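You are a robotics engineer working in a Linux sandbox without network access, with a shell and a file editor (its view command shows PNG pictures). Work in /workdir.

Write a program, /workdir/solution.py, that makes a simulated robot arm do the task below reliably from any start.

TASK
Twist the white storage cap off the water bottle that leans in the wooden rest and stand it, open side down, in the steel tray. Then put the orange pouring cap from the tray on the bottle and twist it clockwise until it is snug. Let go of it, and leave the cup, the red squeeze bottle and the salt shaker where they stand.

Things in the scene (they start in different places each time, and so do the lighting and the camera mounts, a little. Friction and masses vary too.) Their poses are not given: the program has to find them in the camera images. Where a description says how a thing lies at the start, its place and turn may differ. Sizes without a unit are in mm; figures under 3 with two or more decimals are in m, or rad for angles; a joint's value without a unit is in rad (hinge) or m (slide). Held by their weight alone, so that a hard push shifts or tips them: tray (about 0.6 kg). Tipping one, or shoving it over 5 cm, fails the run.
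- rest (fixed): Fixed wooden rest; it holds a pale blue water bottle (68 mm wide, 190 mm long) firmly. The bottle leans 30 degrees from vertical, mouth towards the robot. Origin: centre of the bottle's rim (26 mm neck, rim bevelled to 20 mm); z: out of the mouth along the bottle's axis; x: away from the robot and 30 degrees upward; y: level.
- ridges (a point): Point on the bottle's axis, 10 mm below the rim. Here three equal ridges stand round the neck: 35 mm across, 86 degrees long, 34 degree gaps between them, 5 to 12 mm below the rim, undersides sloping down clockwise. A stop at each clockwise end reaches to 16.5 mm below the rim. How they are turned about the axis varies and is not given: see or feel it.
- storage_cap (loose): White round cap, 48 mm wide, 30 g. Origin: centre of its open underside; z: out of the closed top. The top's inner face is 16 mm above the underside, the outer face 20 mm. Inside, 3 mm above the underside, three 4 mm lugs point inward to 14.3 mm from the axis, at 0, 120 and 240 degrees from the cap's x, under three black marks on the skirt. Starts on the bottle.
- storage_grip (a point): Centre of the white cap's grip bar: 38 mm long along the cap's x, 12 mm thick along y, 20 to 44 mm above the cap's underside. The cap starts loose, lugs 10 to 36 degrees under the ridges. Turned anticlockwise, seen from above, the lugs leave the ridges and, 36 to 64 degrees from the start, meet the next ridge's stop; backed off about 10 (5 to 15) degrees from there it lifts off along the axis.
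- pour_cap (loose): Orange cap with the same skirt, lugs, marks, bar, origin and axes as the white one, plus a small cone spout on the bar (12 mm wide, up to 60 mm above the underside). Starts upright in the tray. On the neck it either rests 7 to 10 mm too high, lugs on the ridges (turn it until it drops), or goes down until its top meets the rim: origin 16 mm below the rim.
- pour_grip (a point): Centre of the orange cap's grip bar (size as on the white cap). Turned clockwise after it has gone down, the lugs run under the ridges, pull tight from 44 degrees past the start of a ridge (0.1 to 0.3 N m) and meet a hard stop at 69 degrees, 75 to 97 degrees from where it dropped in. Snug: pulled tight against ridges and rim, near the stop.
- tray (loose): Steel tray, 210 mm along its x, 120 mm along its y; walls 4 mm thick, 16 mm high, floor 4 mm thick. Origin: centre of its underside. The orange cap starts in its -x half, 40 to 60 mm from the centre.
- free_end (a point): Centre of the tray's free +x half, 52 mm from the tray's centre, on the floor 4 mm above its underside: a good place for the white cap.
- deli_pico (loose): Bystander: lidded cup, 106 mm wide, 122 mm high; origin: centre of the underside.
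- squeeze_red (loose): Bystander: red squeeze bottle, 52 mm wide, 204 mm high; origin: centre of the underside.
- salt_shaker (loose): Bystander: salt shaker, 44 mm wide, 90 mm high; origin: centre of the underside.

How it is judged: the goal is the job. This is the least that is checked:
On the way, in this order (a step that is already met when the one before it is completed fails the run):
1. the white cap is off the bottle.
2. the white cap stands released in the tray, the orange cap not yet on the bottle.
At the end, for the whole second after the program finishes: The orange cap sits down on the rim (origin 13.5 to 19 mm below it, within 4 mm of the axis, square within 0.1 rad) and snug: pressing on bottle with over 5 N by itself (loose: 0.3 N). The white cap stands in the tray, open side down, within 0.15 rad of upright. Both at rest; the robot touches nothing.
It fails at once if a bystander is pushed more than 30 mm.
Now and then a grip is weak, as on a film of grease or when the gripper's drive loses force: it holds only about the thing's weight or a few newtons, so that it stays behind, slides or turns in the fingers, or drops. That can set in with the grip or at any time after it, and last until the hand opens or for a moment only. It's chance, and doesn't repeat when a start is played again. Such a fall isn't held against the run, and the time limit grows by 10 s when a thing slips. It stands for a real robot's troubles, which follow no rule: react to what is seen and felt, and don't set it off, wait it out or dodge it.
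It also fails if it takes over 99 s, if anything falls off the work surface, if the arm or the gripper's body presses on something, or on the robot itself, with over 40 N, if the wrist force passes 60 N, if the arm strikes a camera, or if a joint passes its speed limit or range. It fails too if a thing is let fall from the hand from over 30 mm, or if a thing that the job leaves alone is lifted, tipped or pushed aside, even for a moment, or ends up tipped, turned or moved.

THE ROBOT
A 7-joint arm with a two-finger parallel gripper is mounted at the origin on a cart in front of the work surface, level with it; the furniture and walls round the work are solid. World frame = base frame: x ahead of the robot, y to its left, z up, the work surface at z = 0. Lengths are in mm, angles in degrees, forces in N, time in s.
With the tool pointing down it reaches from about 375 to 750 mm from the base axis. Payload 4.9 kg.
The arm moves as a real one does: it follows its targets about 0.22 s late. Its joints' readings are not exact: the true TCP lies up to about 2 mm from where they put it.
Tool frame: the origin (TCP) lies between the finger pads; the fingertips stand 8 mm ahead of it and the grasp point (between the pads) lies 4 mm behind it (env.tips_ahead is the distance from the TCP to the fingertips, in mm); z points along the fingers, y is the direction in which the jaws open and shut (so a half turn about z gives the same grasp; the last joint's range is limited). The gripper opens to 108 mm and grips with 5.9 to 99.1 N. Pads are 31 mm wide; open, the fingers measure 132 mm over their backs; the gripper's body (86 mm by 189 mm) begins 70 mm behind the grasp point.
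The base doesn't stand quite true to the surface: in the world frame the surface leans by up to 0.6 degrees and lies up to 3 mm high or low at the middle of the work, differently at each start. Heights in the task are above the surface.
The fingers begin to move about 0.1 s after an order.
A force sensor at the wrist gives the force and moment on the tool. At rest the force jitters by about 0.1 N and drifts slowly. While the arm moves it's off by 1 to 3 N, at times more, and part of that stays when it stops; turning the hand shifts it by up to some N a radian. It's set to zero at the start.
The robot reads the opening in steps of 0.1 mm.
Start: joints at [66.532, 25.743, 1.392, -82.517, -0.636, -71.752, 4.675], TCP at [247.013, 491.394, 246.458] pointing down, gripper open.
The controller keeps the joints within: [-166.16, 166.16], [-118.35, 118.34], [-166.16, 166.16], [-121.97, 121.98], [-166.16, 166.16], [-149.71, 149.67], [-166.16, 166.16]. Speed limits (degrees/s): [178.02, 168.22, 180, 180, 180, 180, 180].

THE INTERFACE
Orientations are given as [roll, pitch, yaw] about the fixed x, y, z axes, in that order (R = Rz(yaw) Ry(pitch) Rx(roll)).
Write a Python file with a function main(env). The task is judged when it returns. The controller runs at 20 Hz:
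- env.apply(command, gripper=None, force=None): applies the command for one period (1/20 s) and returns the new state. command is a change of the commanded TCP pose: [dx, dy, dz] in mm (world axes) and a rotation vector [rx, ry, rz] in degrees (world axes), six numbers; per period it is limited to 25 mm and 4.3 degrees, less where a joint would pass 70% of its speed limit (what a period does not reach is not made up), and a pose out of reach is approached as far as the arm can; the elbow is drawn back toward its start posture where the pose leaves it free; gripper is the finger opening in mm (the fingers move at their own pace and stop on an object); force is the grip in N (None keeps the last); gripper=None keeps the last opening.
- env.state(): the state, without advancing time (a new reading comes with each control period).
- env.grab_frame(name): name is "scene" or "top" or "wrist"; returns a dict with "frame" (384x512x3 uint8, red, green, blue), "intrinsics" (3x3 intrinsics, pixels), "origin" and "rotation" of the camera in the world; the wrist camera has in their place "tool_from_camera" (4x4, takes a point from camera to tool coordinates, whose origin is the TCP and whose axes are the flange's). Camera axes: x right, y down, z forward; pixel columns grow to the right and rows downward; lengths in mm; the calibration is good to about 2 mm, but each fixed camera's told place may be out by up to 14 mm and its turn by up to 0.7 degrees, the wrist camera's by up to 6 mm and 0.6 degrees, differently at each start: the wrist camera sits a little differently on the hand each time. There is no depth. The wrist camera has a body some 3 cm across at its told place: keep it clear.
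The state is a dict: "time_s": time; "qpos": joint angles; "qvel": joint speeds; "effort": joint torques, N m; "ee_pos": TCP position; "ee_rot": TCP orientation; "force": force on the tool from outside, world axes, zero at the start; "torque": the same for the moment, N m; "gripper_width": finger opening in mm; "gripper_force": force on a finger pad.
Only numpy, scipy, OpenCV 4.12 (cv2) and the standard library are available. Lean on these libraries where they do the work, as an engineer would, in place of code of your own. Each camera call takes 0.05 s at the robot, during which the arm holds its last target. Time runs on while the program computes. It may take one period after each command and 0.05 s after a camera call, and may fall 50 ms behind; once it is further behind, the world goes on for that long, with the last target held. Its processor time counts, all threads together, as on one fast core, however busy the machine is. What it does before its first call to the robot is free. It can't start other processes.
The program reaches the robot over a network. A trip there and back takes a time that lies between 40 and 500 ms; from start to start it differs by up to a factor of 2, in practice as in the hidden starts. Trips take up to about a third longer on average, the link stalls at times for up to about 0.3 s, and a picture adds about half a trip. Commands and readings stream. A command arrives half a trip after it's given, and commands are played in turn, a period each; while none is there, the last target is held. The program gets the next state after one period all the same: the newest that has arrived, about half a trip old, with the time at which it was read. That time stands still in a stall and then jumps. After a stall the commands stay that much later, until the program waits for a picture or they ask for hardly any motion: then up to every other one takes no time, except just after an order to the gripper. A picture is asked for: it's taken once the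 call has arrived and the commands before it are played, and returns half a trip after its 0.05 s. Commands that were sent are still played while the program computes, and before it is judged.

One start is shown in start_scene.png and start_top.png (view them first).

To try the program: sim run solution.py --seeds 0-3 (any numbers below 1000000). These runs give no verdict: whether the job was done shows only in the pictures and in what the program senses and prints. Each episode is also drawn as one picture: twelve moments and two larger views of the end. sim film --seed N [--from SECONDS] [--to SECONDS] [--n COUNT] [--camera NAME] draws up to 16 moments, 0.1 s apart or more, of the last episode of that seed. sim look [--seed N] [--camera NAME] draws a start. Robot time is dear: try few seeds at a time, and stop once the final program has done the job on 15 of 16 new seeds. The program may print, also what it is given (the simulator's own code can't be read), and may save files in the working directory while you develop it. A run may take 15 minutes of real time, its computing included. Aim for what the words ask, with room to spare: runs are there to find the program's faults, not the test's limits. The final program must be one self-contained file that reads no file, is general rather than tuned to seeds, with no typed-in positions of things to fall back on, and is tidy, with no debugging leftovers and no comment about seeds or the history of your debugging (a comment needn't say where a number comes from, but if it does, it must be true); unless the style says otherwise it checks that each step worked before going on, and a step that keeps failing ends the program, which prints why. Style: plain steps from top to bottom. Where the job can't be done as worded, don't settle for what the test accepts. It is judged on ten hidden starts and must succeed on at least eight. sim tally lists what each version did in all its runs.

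View /workdir/start_scene.png

View /workdir/start_top.png

```bash
cd /workdir; ls -la; sim --help; sim run --help; sim look --help; sim film --help; nproc; python3 -V
```

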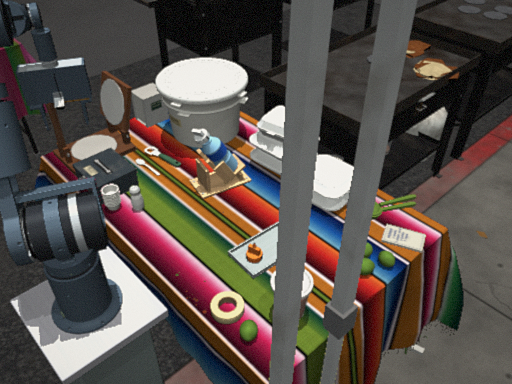

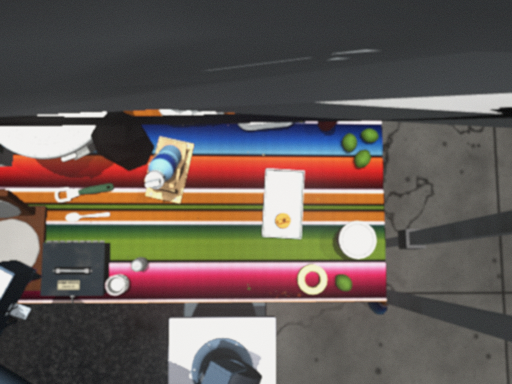

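```text
total 676
drwxr-xr-x  3 agent agent   4096 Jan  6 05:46 .
drwxr-xr-x 23 root  root    4096 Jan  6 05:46 ..
drwxr-xr-x  2 agent agent   4096 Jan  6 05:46 pics
-rw-r--r--  1 agent agent 381414 Jan  1  1970 start_scene.png
-rw-r--r--  1 agent agent 291269 Jan  1  1970 start_top.png
usage: sim [-h] {run,look,film,tally} ...

positional arguments:
  {run,look,film,tally}

options:
  -h, --help            show this help message and exit
usage: sim run [-h] [--seeds SEEDS] [--film] program

positional arguments:
  program

options:
  -h, --help     show this help message and exit
  --seeds SEEDS
  --film
usage: sim look [-h] [--seed SEED] [--camera CAMERA]

options:
  -h, --help       show this help message and exit
  --seed SEED
  --camera CAMERA
usage: sim film [-h] [--seed SEED] [--from START] [--to STOP] [--n N]
                [--camera CAMERA]

options:
  -h, --help       show this help message and exit
  --seed SEED
  --from START
  --to STOP
  --n N
  --camera CAMERA
4
Python 3.13.15
```

```bash
cd /workdir; mkdir -p d; for s in 1 2 3 4 5 6; do sim look --seed $s --camera top; done; sim look --seed 1 --camera wrist; sim look --seed 1; ls pics; python3 -c "import cv2,scipy,matplotlib"
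cat > probe0.py <<'E'
import numpy as np, cv2, time
def main(env):
    np.set_printoptions(precision=3,suppress=True)
    print(env.state(), env.tips_ahead, [a for a in dir(env) if not a.startswith('_')])
    for n in ('top','scene','wrist'):
        f=env.grab_frame(n)
        print(n,{k:v for k,v in f.items() if k!='frame'}, env.state()['time_s'])
E
sim run probe0.py --seeds 1
```

```text
picture: /workdir/pics/look_1.png
picture: /workdir/pics/look_2.png
picture: /workdir/pics/look_3.png
picture: /workdir/pics/look_4.png
picture: /workdir/pics/look_5.png
picture: /workdir/pics/look_6.png
picture: /workdir/pics/look_7.png
picture: /workdir/pics/look_8.png
look_1.png
look_2.png
look_3.png
look_4.png
look_5.png
look_6.png
look_7.png
look_8.png
seed 1: ran (1.99 s)
  peaks (forces smoothed over 0.04 s; joint_speed as a share of its limit): {'wrist_N': 0.03, 'joint_speed': 0.0}
  printed:
    {'time_s': 0.0, 'qpos': array([ 66.532,  25.779,   1.395, -82.52 ,  -0.633, -71.753,   4.675]), 'qvel': array([-0.135, -0.005,  0.165,  0.134,  0.106,  0.11 ,  0.069]), 'effort': array([ -0.34 , -39.824,  -2.158,  16.522,  -0.87 ,   0.018,   0.006]), 'ee_pos': array([246.947, 491.36 , 246.089]), 'ee_rot': array([-179.998,    0.045,   63.312]), 'force': array([0., 0., 0.]), 'torque': array([ 0.003, -0.007,  0.002]), 'gripper_force': 0.0, 'gripper_width': 107.463} 8.0 ['Unreachable', 'apply', 'grab_frame', 'state', 'tips_ahead']
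    top {'intrinsics': array([[474.424,   0.   , 252.011],
           [  0.   , 474.424, 184.229],
           [  0.   ,   0.   ,   1.   ]]), 'origin': array([ 433.846,  -15.9  , 1452.579]), 'rotation': array([-176.834,   -2.066,  -91.065])} 0.175
    scene {'intrinsics': array([[485.515,   0.   , 255.207],
           [  0.   , 485.515, 186.281],
           [  0.   ,   0.   ,   1.   ]]), 'origin': array([-182.159, -885.699, 1051.425]), 'rotation': array([-129.219,    0.584,  -42.28 ])} 0.3833
    wrist {'intrinsics': array([[385.768,   0.   , 252.628],
           [  0.   , 385.768, 193.056],
           [  0.   ,   0.   ,   1.   ]]), 'tool_from_camera': array([[  -0.   ,   -0.968,   -0.251,   77.698],
           [   1.   ,   -0.   ,   -0.   ,   -8.037],
           [   0.   ,   -0.251,    0.968, -180.948],
           [   0.   ,    0.   ,    0.   ,    1.   ]])} 0.5917
1 run
Traceback (most recent call last):
  File "<string>", line 1, in <module>
    import cv2,scipy,matplotlib
ModuleNotFoundError: No module named 'matplotlib'
```

```bash
cd /workdir; python3 -c "
import cv2,numpy as np
im=[cv2.imread(f'pics/look_{i}.png') for i in range(1,9)]
print([i.shape for i in im])
im=[cv2.resize(i,(512,384)) for i in im]
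im.append(im[0]*0)
cv2.imwrite('d/m.png',np.vstack([np.hstack(im[i:i+3]) for i in (0,3,6)]))"
```

View /workdir/d/m.png

```text
[(384, 512, 3), (384, 512, 3), (384, 512, 3), (384, 512, 3), (384, 512, 3), (384, 512, 3), (384, 512, 3), (384, 512, 3)]
```

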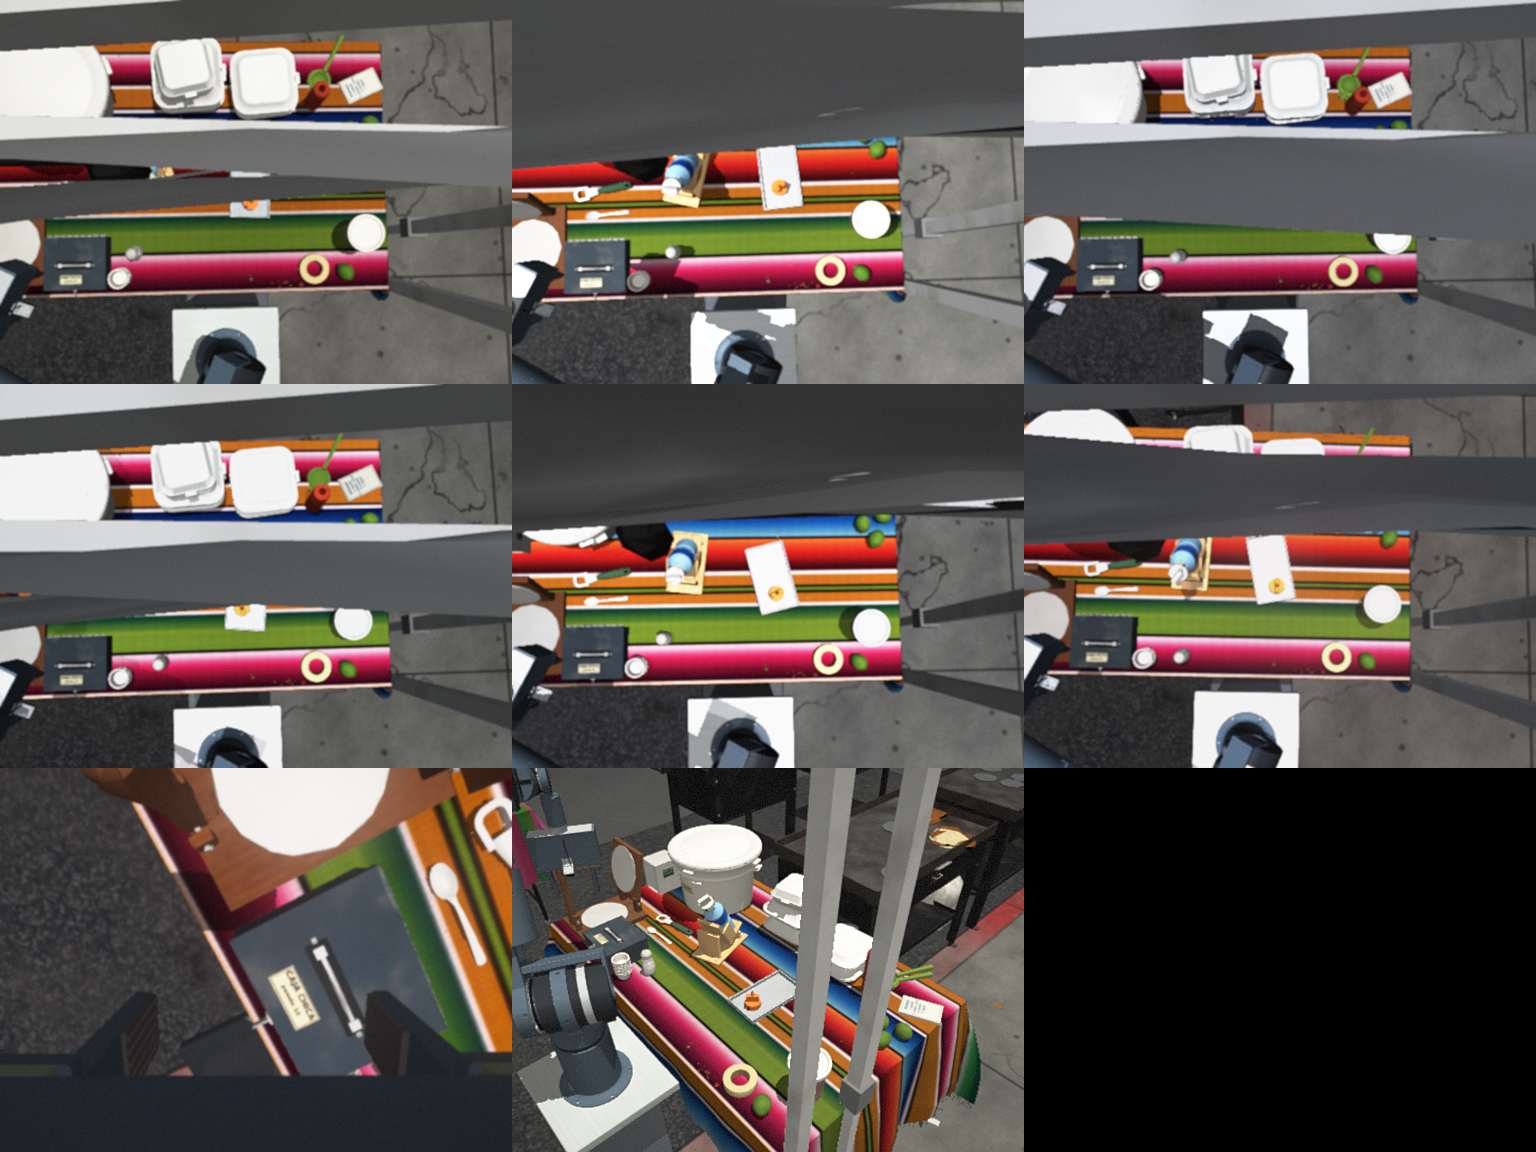

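```bash
cd /workdir; cat > plib.py <<'E'
import numpy as np, cv2, time, pickle
from scipy.spatial.transform import Rotation as Rot
np.set_printoptions(precision=2,suppress=True,linewidth=200)
def rot(s): return Rot.from_euler('xyz',s['ee_rot'],degrees=True).as_matrix()
def toolR(yaw,tilt=0,spin=0):
    return (Rot.from_euler('z',yaw,degrees=True)*Rot.from_euler('y',-tilt,degrees=True)*Rot.from_euler('z',spin,degrees=True)*Rot.from_euler('x',180,degrees=True)).as_matrix()
class A:
    def __init__(s,env):
        s.env=env; st=env.state(); s.p=st['ee_pos'].copy(); s.R=rot(st); s.log=[]; s.fr=[]
    def step(s,p,R,**k):
        st=s.env.apply(np.r_[p-s.p,Rot.from_matrix(R@s.R.T).as_rotvec(degrees=True)],**k); s.p=p; s.R=R
        s.log.append(dict(st,cp=p,cR=R)); return st
    def move(s,p,R,v=250,w=50):
        p=np.array(p,float);p0=s.p;R0=s.R; rv=Rot.from_matrix(R@R0.T).as_rotvec()
        n=int(max(6,1.5*20*max(np.linalg.norm(p-p0)/v,np.degrees(np.linalg.norm(rv))/w)))
        for i in range(1,n+1):
            u=i/n;u=u*u*(3-2*u); s.step(p0+(p-p0)*u,Rot.from_rotvec(rv*u).as_matrix()@R0)
    def wait(s,n,**k):
        for i in range(n): st=s.step(s.p,s.R,**k)
        return st
    def snap(s):
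        s.wait(12); f=s.env.grab_frame('wrist'); st=s.wait(1); f['p']=st['ee_pos'];f['R']=rot(st);f['q']=st['qpos']; s.fr.append(f)
        print(st['time_s'],st['ee_pos'],st['ee_pos']-s.p,st['qpos'],st['force'],st['torque'])
    def save(s):
        pickle.dump((s.fr,s.log),open(f'/workdir/d/p_{time.time():.3f}.pkl','wb'))
E
cat plib.py > probe1.py; cat >> probe1.py <<'E'
def main(env):
    a=A(env)
    a.move([300,430,380],toolR(55))
    a.move([450,130,380],toolR(10)); a.snap()
    a.move([440,150,330],toolR(0,30)); a.snap()
    a.move([440,150,330],toolR(0,30,60)); a.snap()
    a.move([440,150,330],toolR(0,30,-60)); a.snap()
    a.move([380,150,250],toolR(0,55)); a.snap()
    a.move([450,0,350],toolR(0)); a.snap()
    a.move([470,-170,220],toolR(0)); a.snap()
    a.move([440,-170,110],toolR(0)); a.snap()
    a.move([390,-170,110],toolR(0,25)); a.snap()
    a.save()
E
sim run probe1.py --seeds 1
cat > mont.py <<'E'
import pickle,sys,glob,cv2,numpy as np
def mont(im,path,c=3):
    im=list(im)
    while len(im)%c: im.append(im[0]*0)
    cv2.imwrite(path,np.vstack([np.hstack(im[i:i+c]) for i in range(0,len(im),c)])[:,:,::-1])
if __name__=='__main__':
    fr,log=pickle.load(open(sys.argv[1] if len(sys.argv)>1 else sorted(glob.glob('d/p_*.pkl'))[-1],'rb'))
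    mont([f['frame'] for f in fr],'d/m.png')
E
python3 mont.py
```

View /workdir/d/m.png

```text
seed 1: ran (25.14 s)
  peaks (forces smoothed over 0.04 s; joint_speed as a share of its limit): {'wrist_N': 1.1, 'joint_speed': 0.68}
  printed:
    3.775 [449.96 130.22 380.42] [-0.04  0.22  0.42] [ 28.9   15.13 -10.65 -77.37   2.77 -87.72   8.48] [-0.4   0.43 -0.18] [-0.01  0.01  0.  ]
    5.625 [440.17 149.89 330.35] [ 0.17 -0.11  0.35] [  45.37   -3.58   -8.76 -116.33  -25.63  -45.22   51.22] [-1.01  0.22  0.06] [-0.02  0.66  0.  ]
    8.35 [440.06 150.04 330.36] [0.06 0.04 0.36] [  48.55   -3.11  -11.73 -115.86  -25.79  -45.26   -8.53] [-0.04 -0.05  0.41] [-0.    0.66 -0.  ]
    12.8833 [439.93 149.97 330.35] [-0.07 -0.03  0.35] [  42.63   -4.02   -6.17 -116.76  -25.4   -45.19  110.94] [-1.3   0.75 -0.01] [-0.02  0.67 -0.02]
    15.7167 [390.2  146.2  255.42] [10.2  -3.8   5.42] [ 101.32   62.24  -97.96 -121.86   76.35  -40.13   -5.09] [-1.04  0.13 -0.7 ] [ 0.11  0.91 -0.01]
    18.3167 [459.68  -4.49 355.12] [ 9.68 -4.49  5.12] [ 29.48  35.27 -44.27 -65.17  16.71 -98.97   9.93] [-0.67  0.25  0.09] [ 0.11 -0.28 -0.01]
    20.475 [ 479.96 -174.45  225.14] [ 9.96 -4.45  5.14] [  2.01  35.71 -21.73 -77.23   4.22 -79.05   2.05] [-0.73  0.42 -0.2 ] [ 0.1  -0.28 -0.  ]
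    22.0583 [ 449.99 -174.72  115.18] [ 9.99 -4.72  5.18] [ -1.61  37.33 -14.9  -92.21   1.24 -61.7    5.23] [-0.78  0.36  0.09] [ 0.1  -0.29 -0.  ]
    23.7083 [ 399.98 -174.73  114.95] [ 9.98 -4.73  4.95] [  -2.79   20.35  -18.18 -121.08   12.95  -26.01   -8.75] [-0.64  0.38 -0.03] [ 0.1   0.3  -0.01]
seed 1 drawn, picture: /workdir/pics/film_2_1.png
1 run
```

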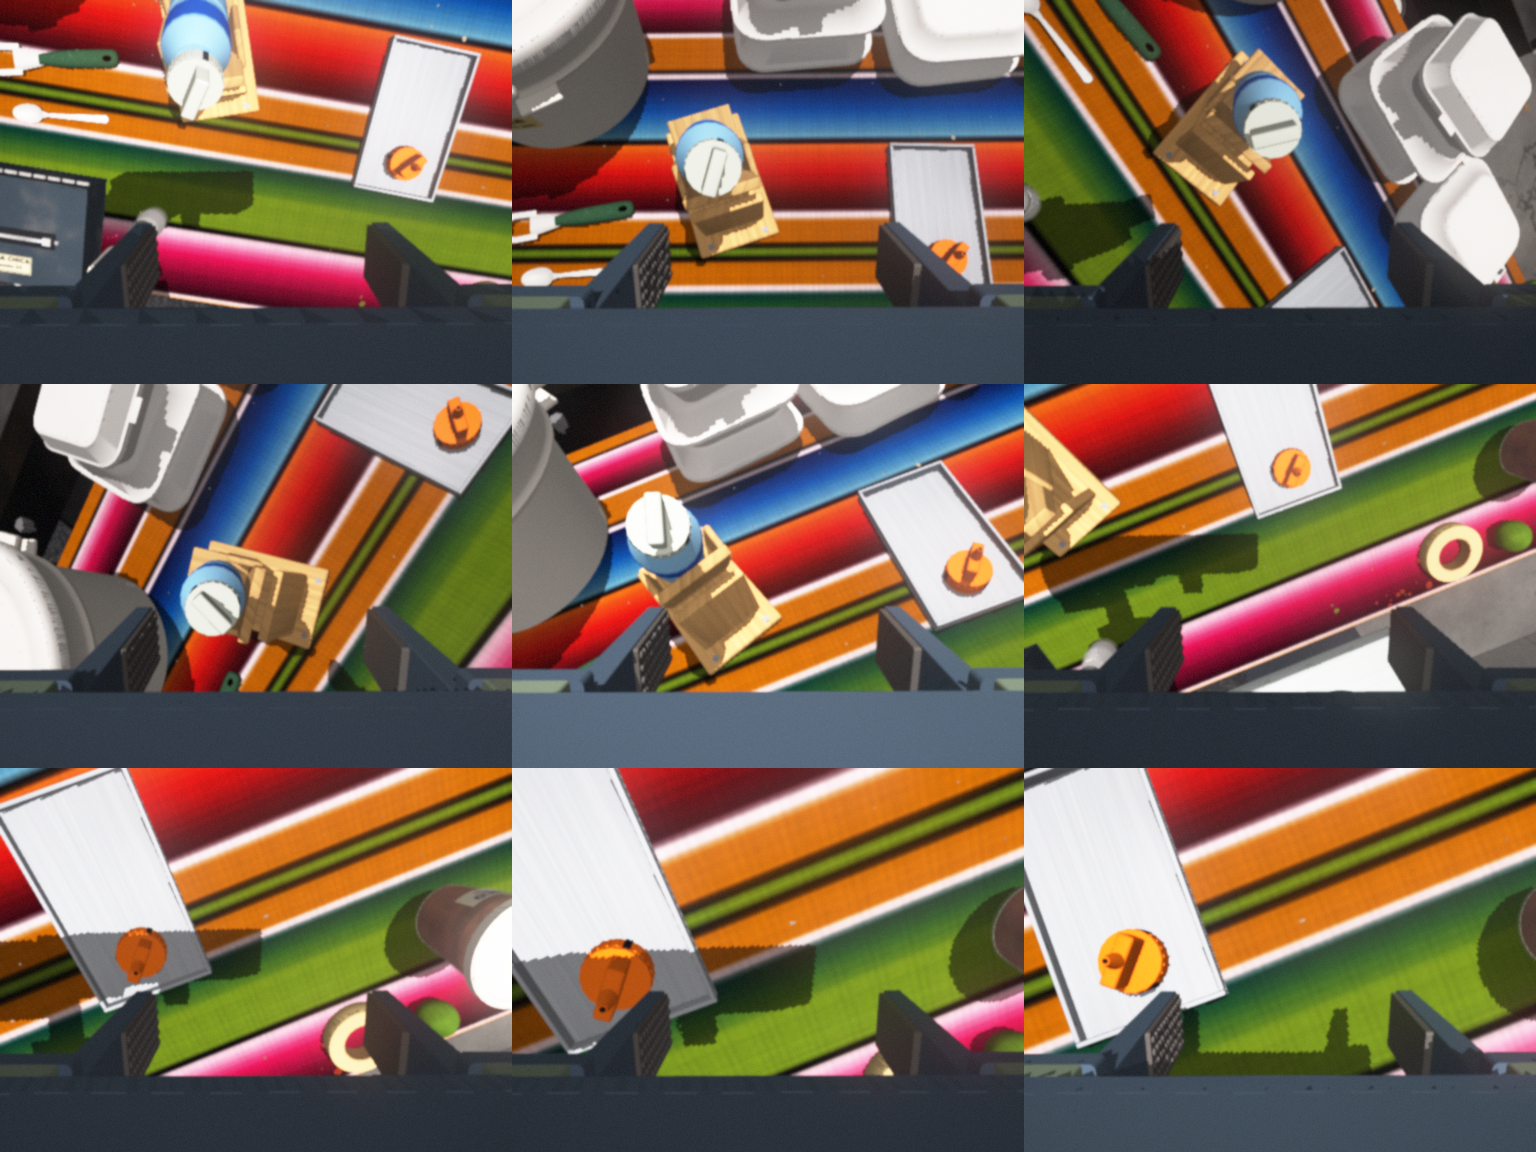

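```bash
cd /workdir; cat > z.py <<'E'
import pickle,glob,cv2,numpy as np
from mont import mont
fr,log=pickle.load(open(sorted(glob.glob('d/p_*.pkl'))[0],'rb'))
c=[(0,195,70),(1,200,165),(2,245,125),(3,212,215),(4,148,150),(0,405,165),(4,455,185),(7,105,205),(8,110,195)]
mont([cv2.resize(cv2.getRectSubPix(fr[i]['frame'],(128,128),(x,y)),(512,512),interpolation=cv2.INTER_CUBIC) for i,x,y in c],'d/m.png')
from scipy.spatial.transform import Rotation as Rot
from scipy.optimize import least_squares
L=log[::5]
Q=np.radians([l['qpos'] for l in L]);P=np.array([l['ee_pos'] for l in L]);R=Rot.from_euler('xyz',[l['ee_rot'] for l in L],degrees=True)
import itertools
def fk(Q,sg,d):
    R=Rot.identity(len(Q));p=np.zeros((len(Q),3))
    for j in range(7):
        R=R*Rot.from_euler('zy'[j%2],sg[j]*Q[:,j]); p=p+R.apply(d[j])
    return p,R
for sg in itertools.product([1,-1],repeat=7):
    p,Rr=fk(Q,sg,np.zeros((7,3))); D=(Rr.inv()*R)
    e=(D*D.mean().inv()).magnitude().max()
    if e<.05:
        print(sg,e,D.mean().as_euler('xyz',degrees=True))
        f=lambda x:np.r_[(fk(Q,sg,x.reshape(7,3))[0]-P).ravel(),1e-3*x]
        r=least_squares(f,np.zeros(21));print(r.x.reshape(7,3).round(1),np.abs(r.fun[:-21]).max())
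E
python3 z.py
```

View /workdir/d/m.png

View /workdir/pics/film_2_1.png

```text
(1, 1, 1, -1, 1, -1, 1) 1.8056405681884663e-15 [-5.08888749e-14  0.00000000e+00  1.80000000e+02]
[[ -0.   41.6 293. ]
 [  0.   41.6 230.1]
 [ -0.  -36.3 230.1]
 [ -0.  -36.3 182.4]
 [  0.  -25.2 182.4]
 [ -0.  -25.2 173. ]
 [ -0.    0.  173. ]] 0.00035652362248583813
```

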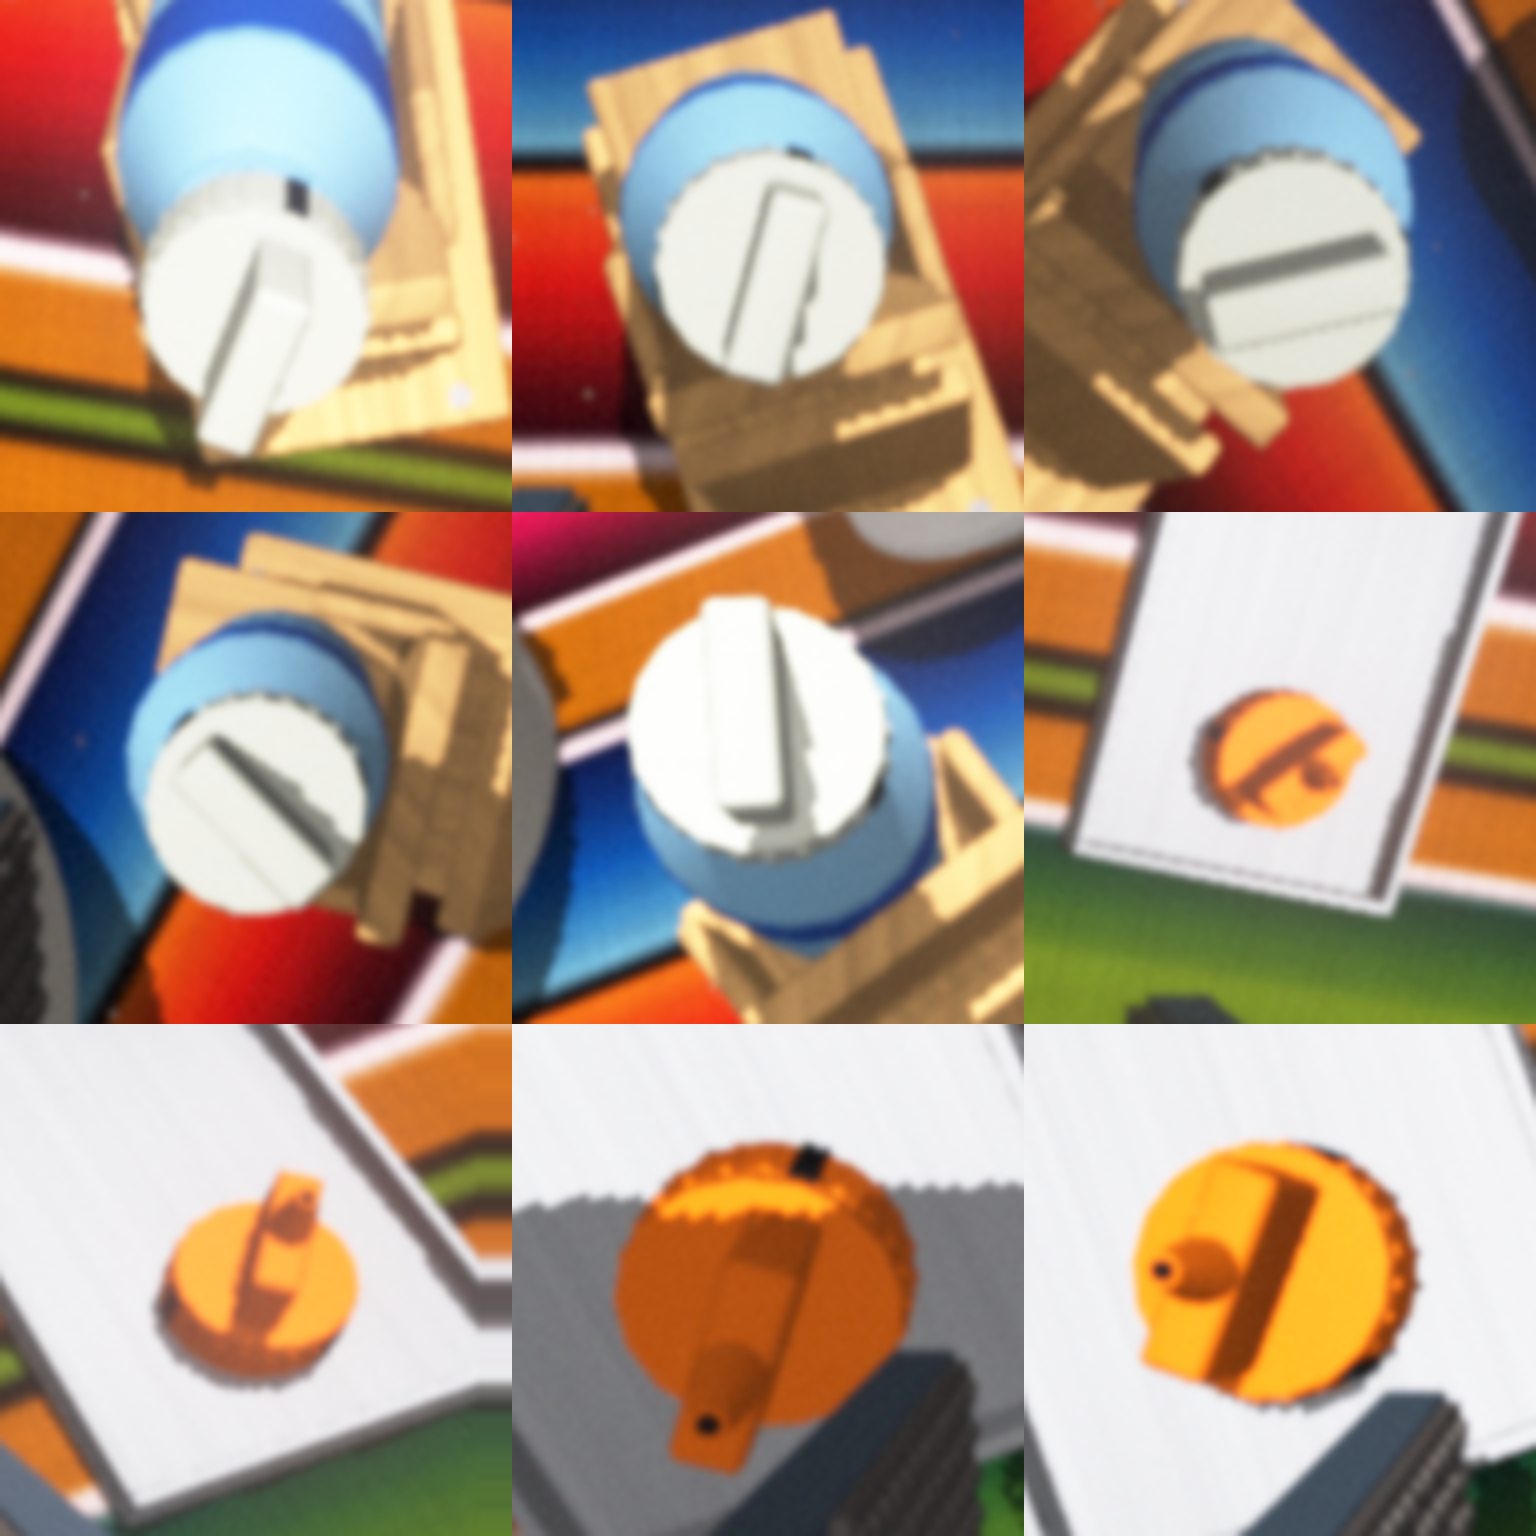

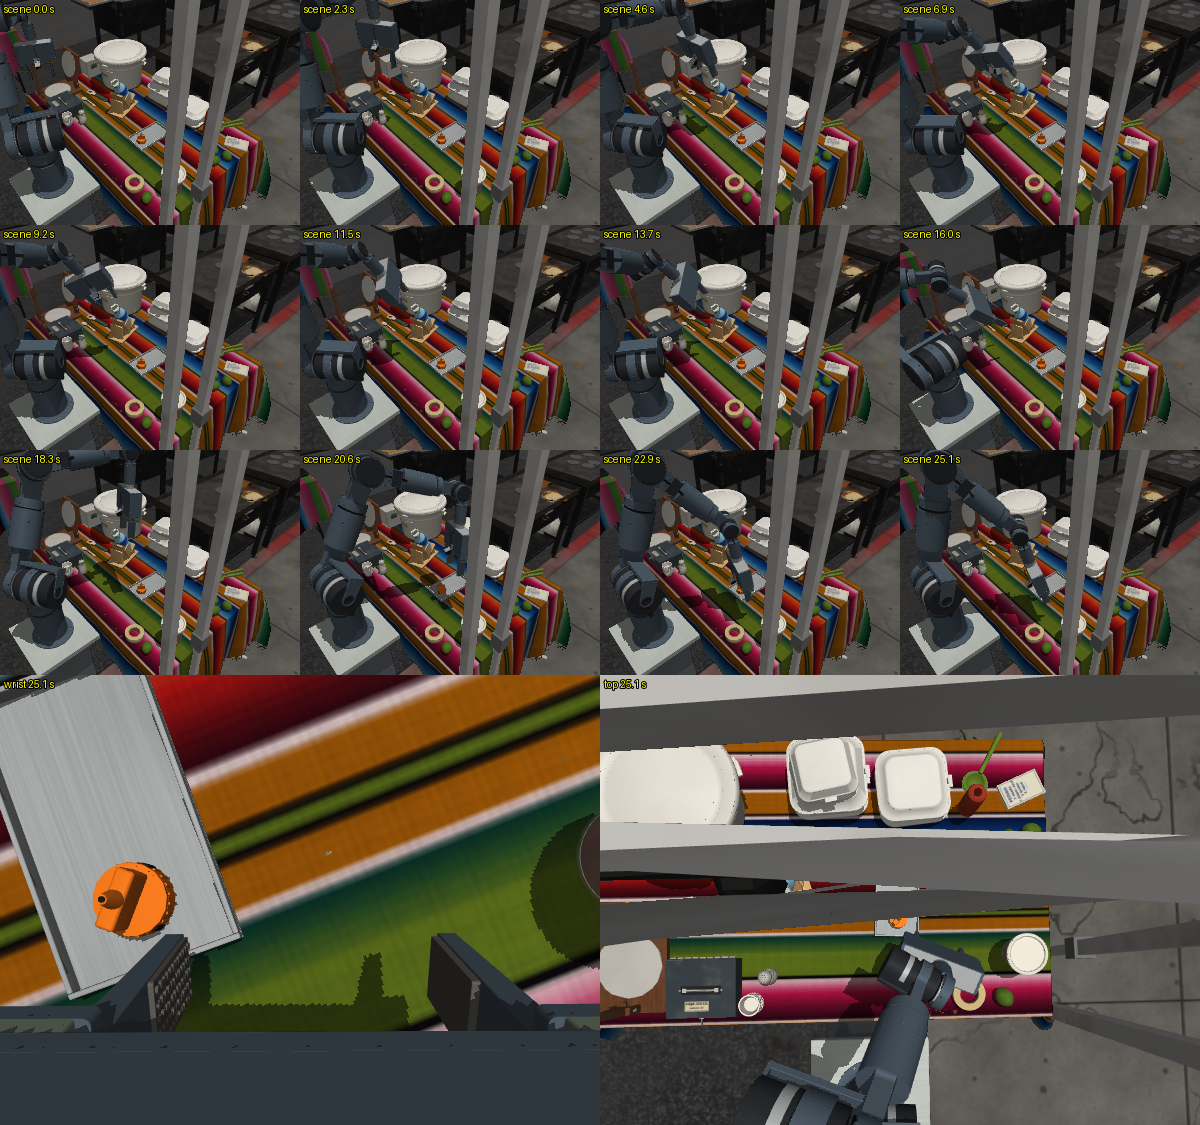

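```bash
cd /workdir; mv d/p_*.pkl d/s1a.pkl; cat plib.py > probe1.py; cat >> probe1.py <<'E'
def main(env):
    a=A(env)
    a.move([270,460,400],toolR(55))
    a.move([460,30,400],toolR(0,12)); a.snap()
    a.move([530,170,310],toolR(0,0)); a.snap()
    a.move([500,170,300],toolR(0,28,70)); a.snap()
    a.move([500,170,300],toolR(0,28,-70),w=70); a.snap()
    a.move([470,-150,200],toolR(0)); a.snap()
    a.move([460,-150,110],toolR(0,0,60)); a.snap()
    a.save()
E
sim run probe1.py --seeds 2-4 | grep -v '^    [0-9]'; i=2; for f in d/p_*.pkl; do mv $f d/s${i}a.pkl; i=$((i+1)); done
python3 -c "
import pickle
from mont import mont
F=[pickle.load(open(f'd/s{i}a.pkl','rb'))[0] for i in (2,3,4)]
mont([F[j][i]['frame'] for i in (0,1,2,5) for j in range(3)],'d/m.png')
for f in F: print(f[0]['intrinsics'],f[0]['tool_from_camera'])"
```

View /workdir/d/m.png

```text
seed 2: ran (21.27 s)
  peaks (forces smoothed over 0.04 s; joint_speed as a share of its limit): {'wrist_N': 1.1, 'joint_speed': 0.53}
  printed:
seed 3: ran (21.15 s)
  peaks (forces smoothed over 0.04 s; joint_speed as a share of its limit): {'wrist_N': 1.26, 'joint_speed': 0.53}
  printed:
seed 4: ran (21.28 s)
  peaks (forces smoothed over 0.04 s; joint_speed as a share of its limit): {'wrist_N': 1.08, 'joint_speed': 0.54}
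  printed:
seed 2 drawn, picture: /workdir/pics/film_5_2.png
seed 3 drawn, picture: /workdir/pics/film_5_3.png
seed 4 drawn, picture: /workdir/pics/film_5_4.png
3 run
[[385.76814783   0.         252.62777988]
 [  0.         385.76814783 193.05603913]
 [  0.           0.           1.        ]] [[-1.80538316e-04 -9.68012309e-01 -2.50902644e-01  7.76997231e+01]
 [ 9.99999983e-01 -1.67001294e-04 -7.52443443e-05 -8.03768918e+00]
 [ 3.09363853e-05 -2.50902654e-01  9.68012323e-01 -1.80949443e+02]
 [ 0.00000000e+00  0.00000000e+00  0.00000000e+00  1.00000000e+00]]
[[385.76814783   0.         252.62777988]
 [  0.         385.76814783 193.05603913]
 [  0.           0.           1.        ]] [[-1.80538316e-04 -9.68012309e-01 -2.50902644e-01  7.76964850e+01]
 [ 9.99999983e-01 -1.67001294e-04 -7.52443443e-05 -8.03498983e+00]
 [ 3.09363853e-05 -2.50902654e-01  9.68012323e-01 -1.80947910e+02]
 [ 0.00000000e+00  0.00000000e+00  0.00000000e+00  1.00000000e+00]]
[[385.76814783   0.         252.62777988]
 [  0.         385.76814783 193.05603913]
 [  0.           0.           1.        ]] [[-1.80538316e-04 -9.68012309e-01 -2.50902644e-01  7.77020282e+01]
 [ 9.99999983e-01 -1.67001294e-04 -7.52443443e-05 -8.04249629e+00]
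 [ 3.09363853e-05 -2.50902654e-01  9.68012323e-01 -1.80941818e+02]
 [ 0.00000000e+00  0.00000000e+00  0.00000000e+00  1.00000000e+00]]
```

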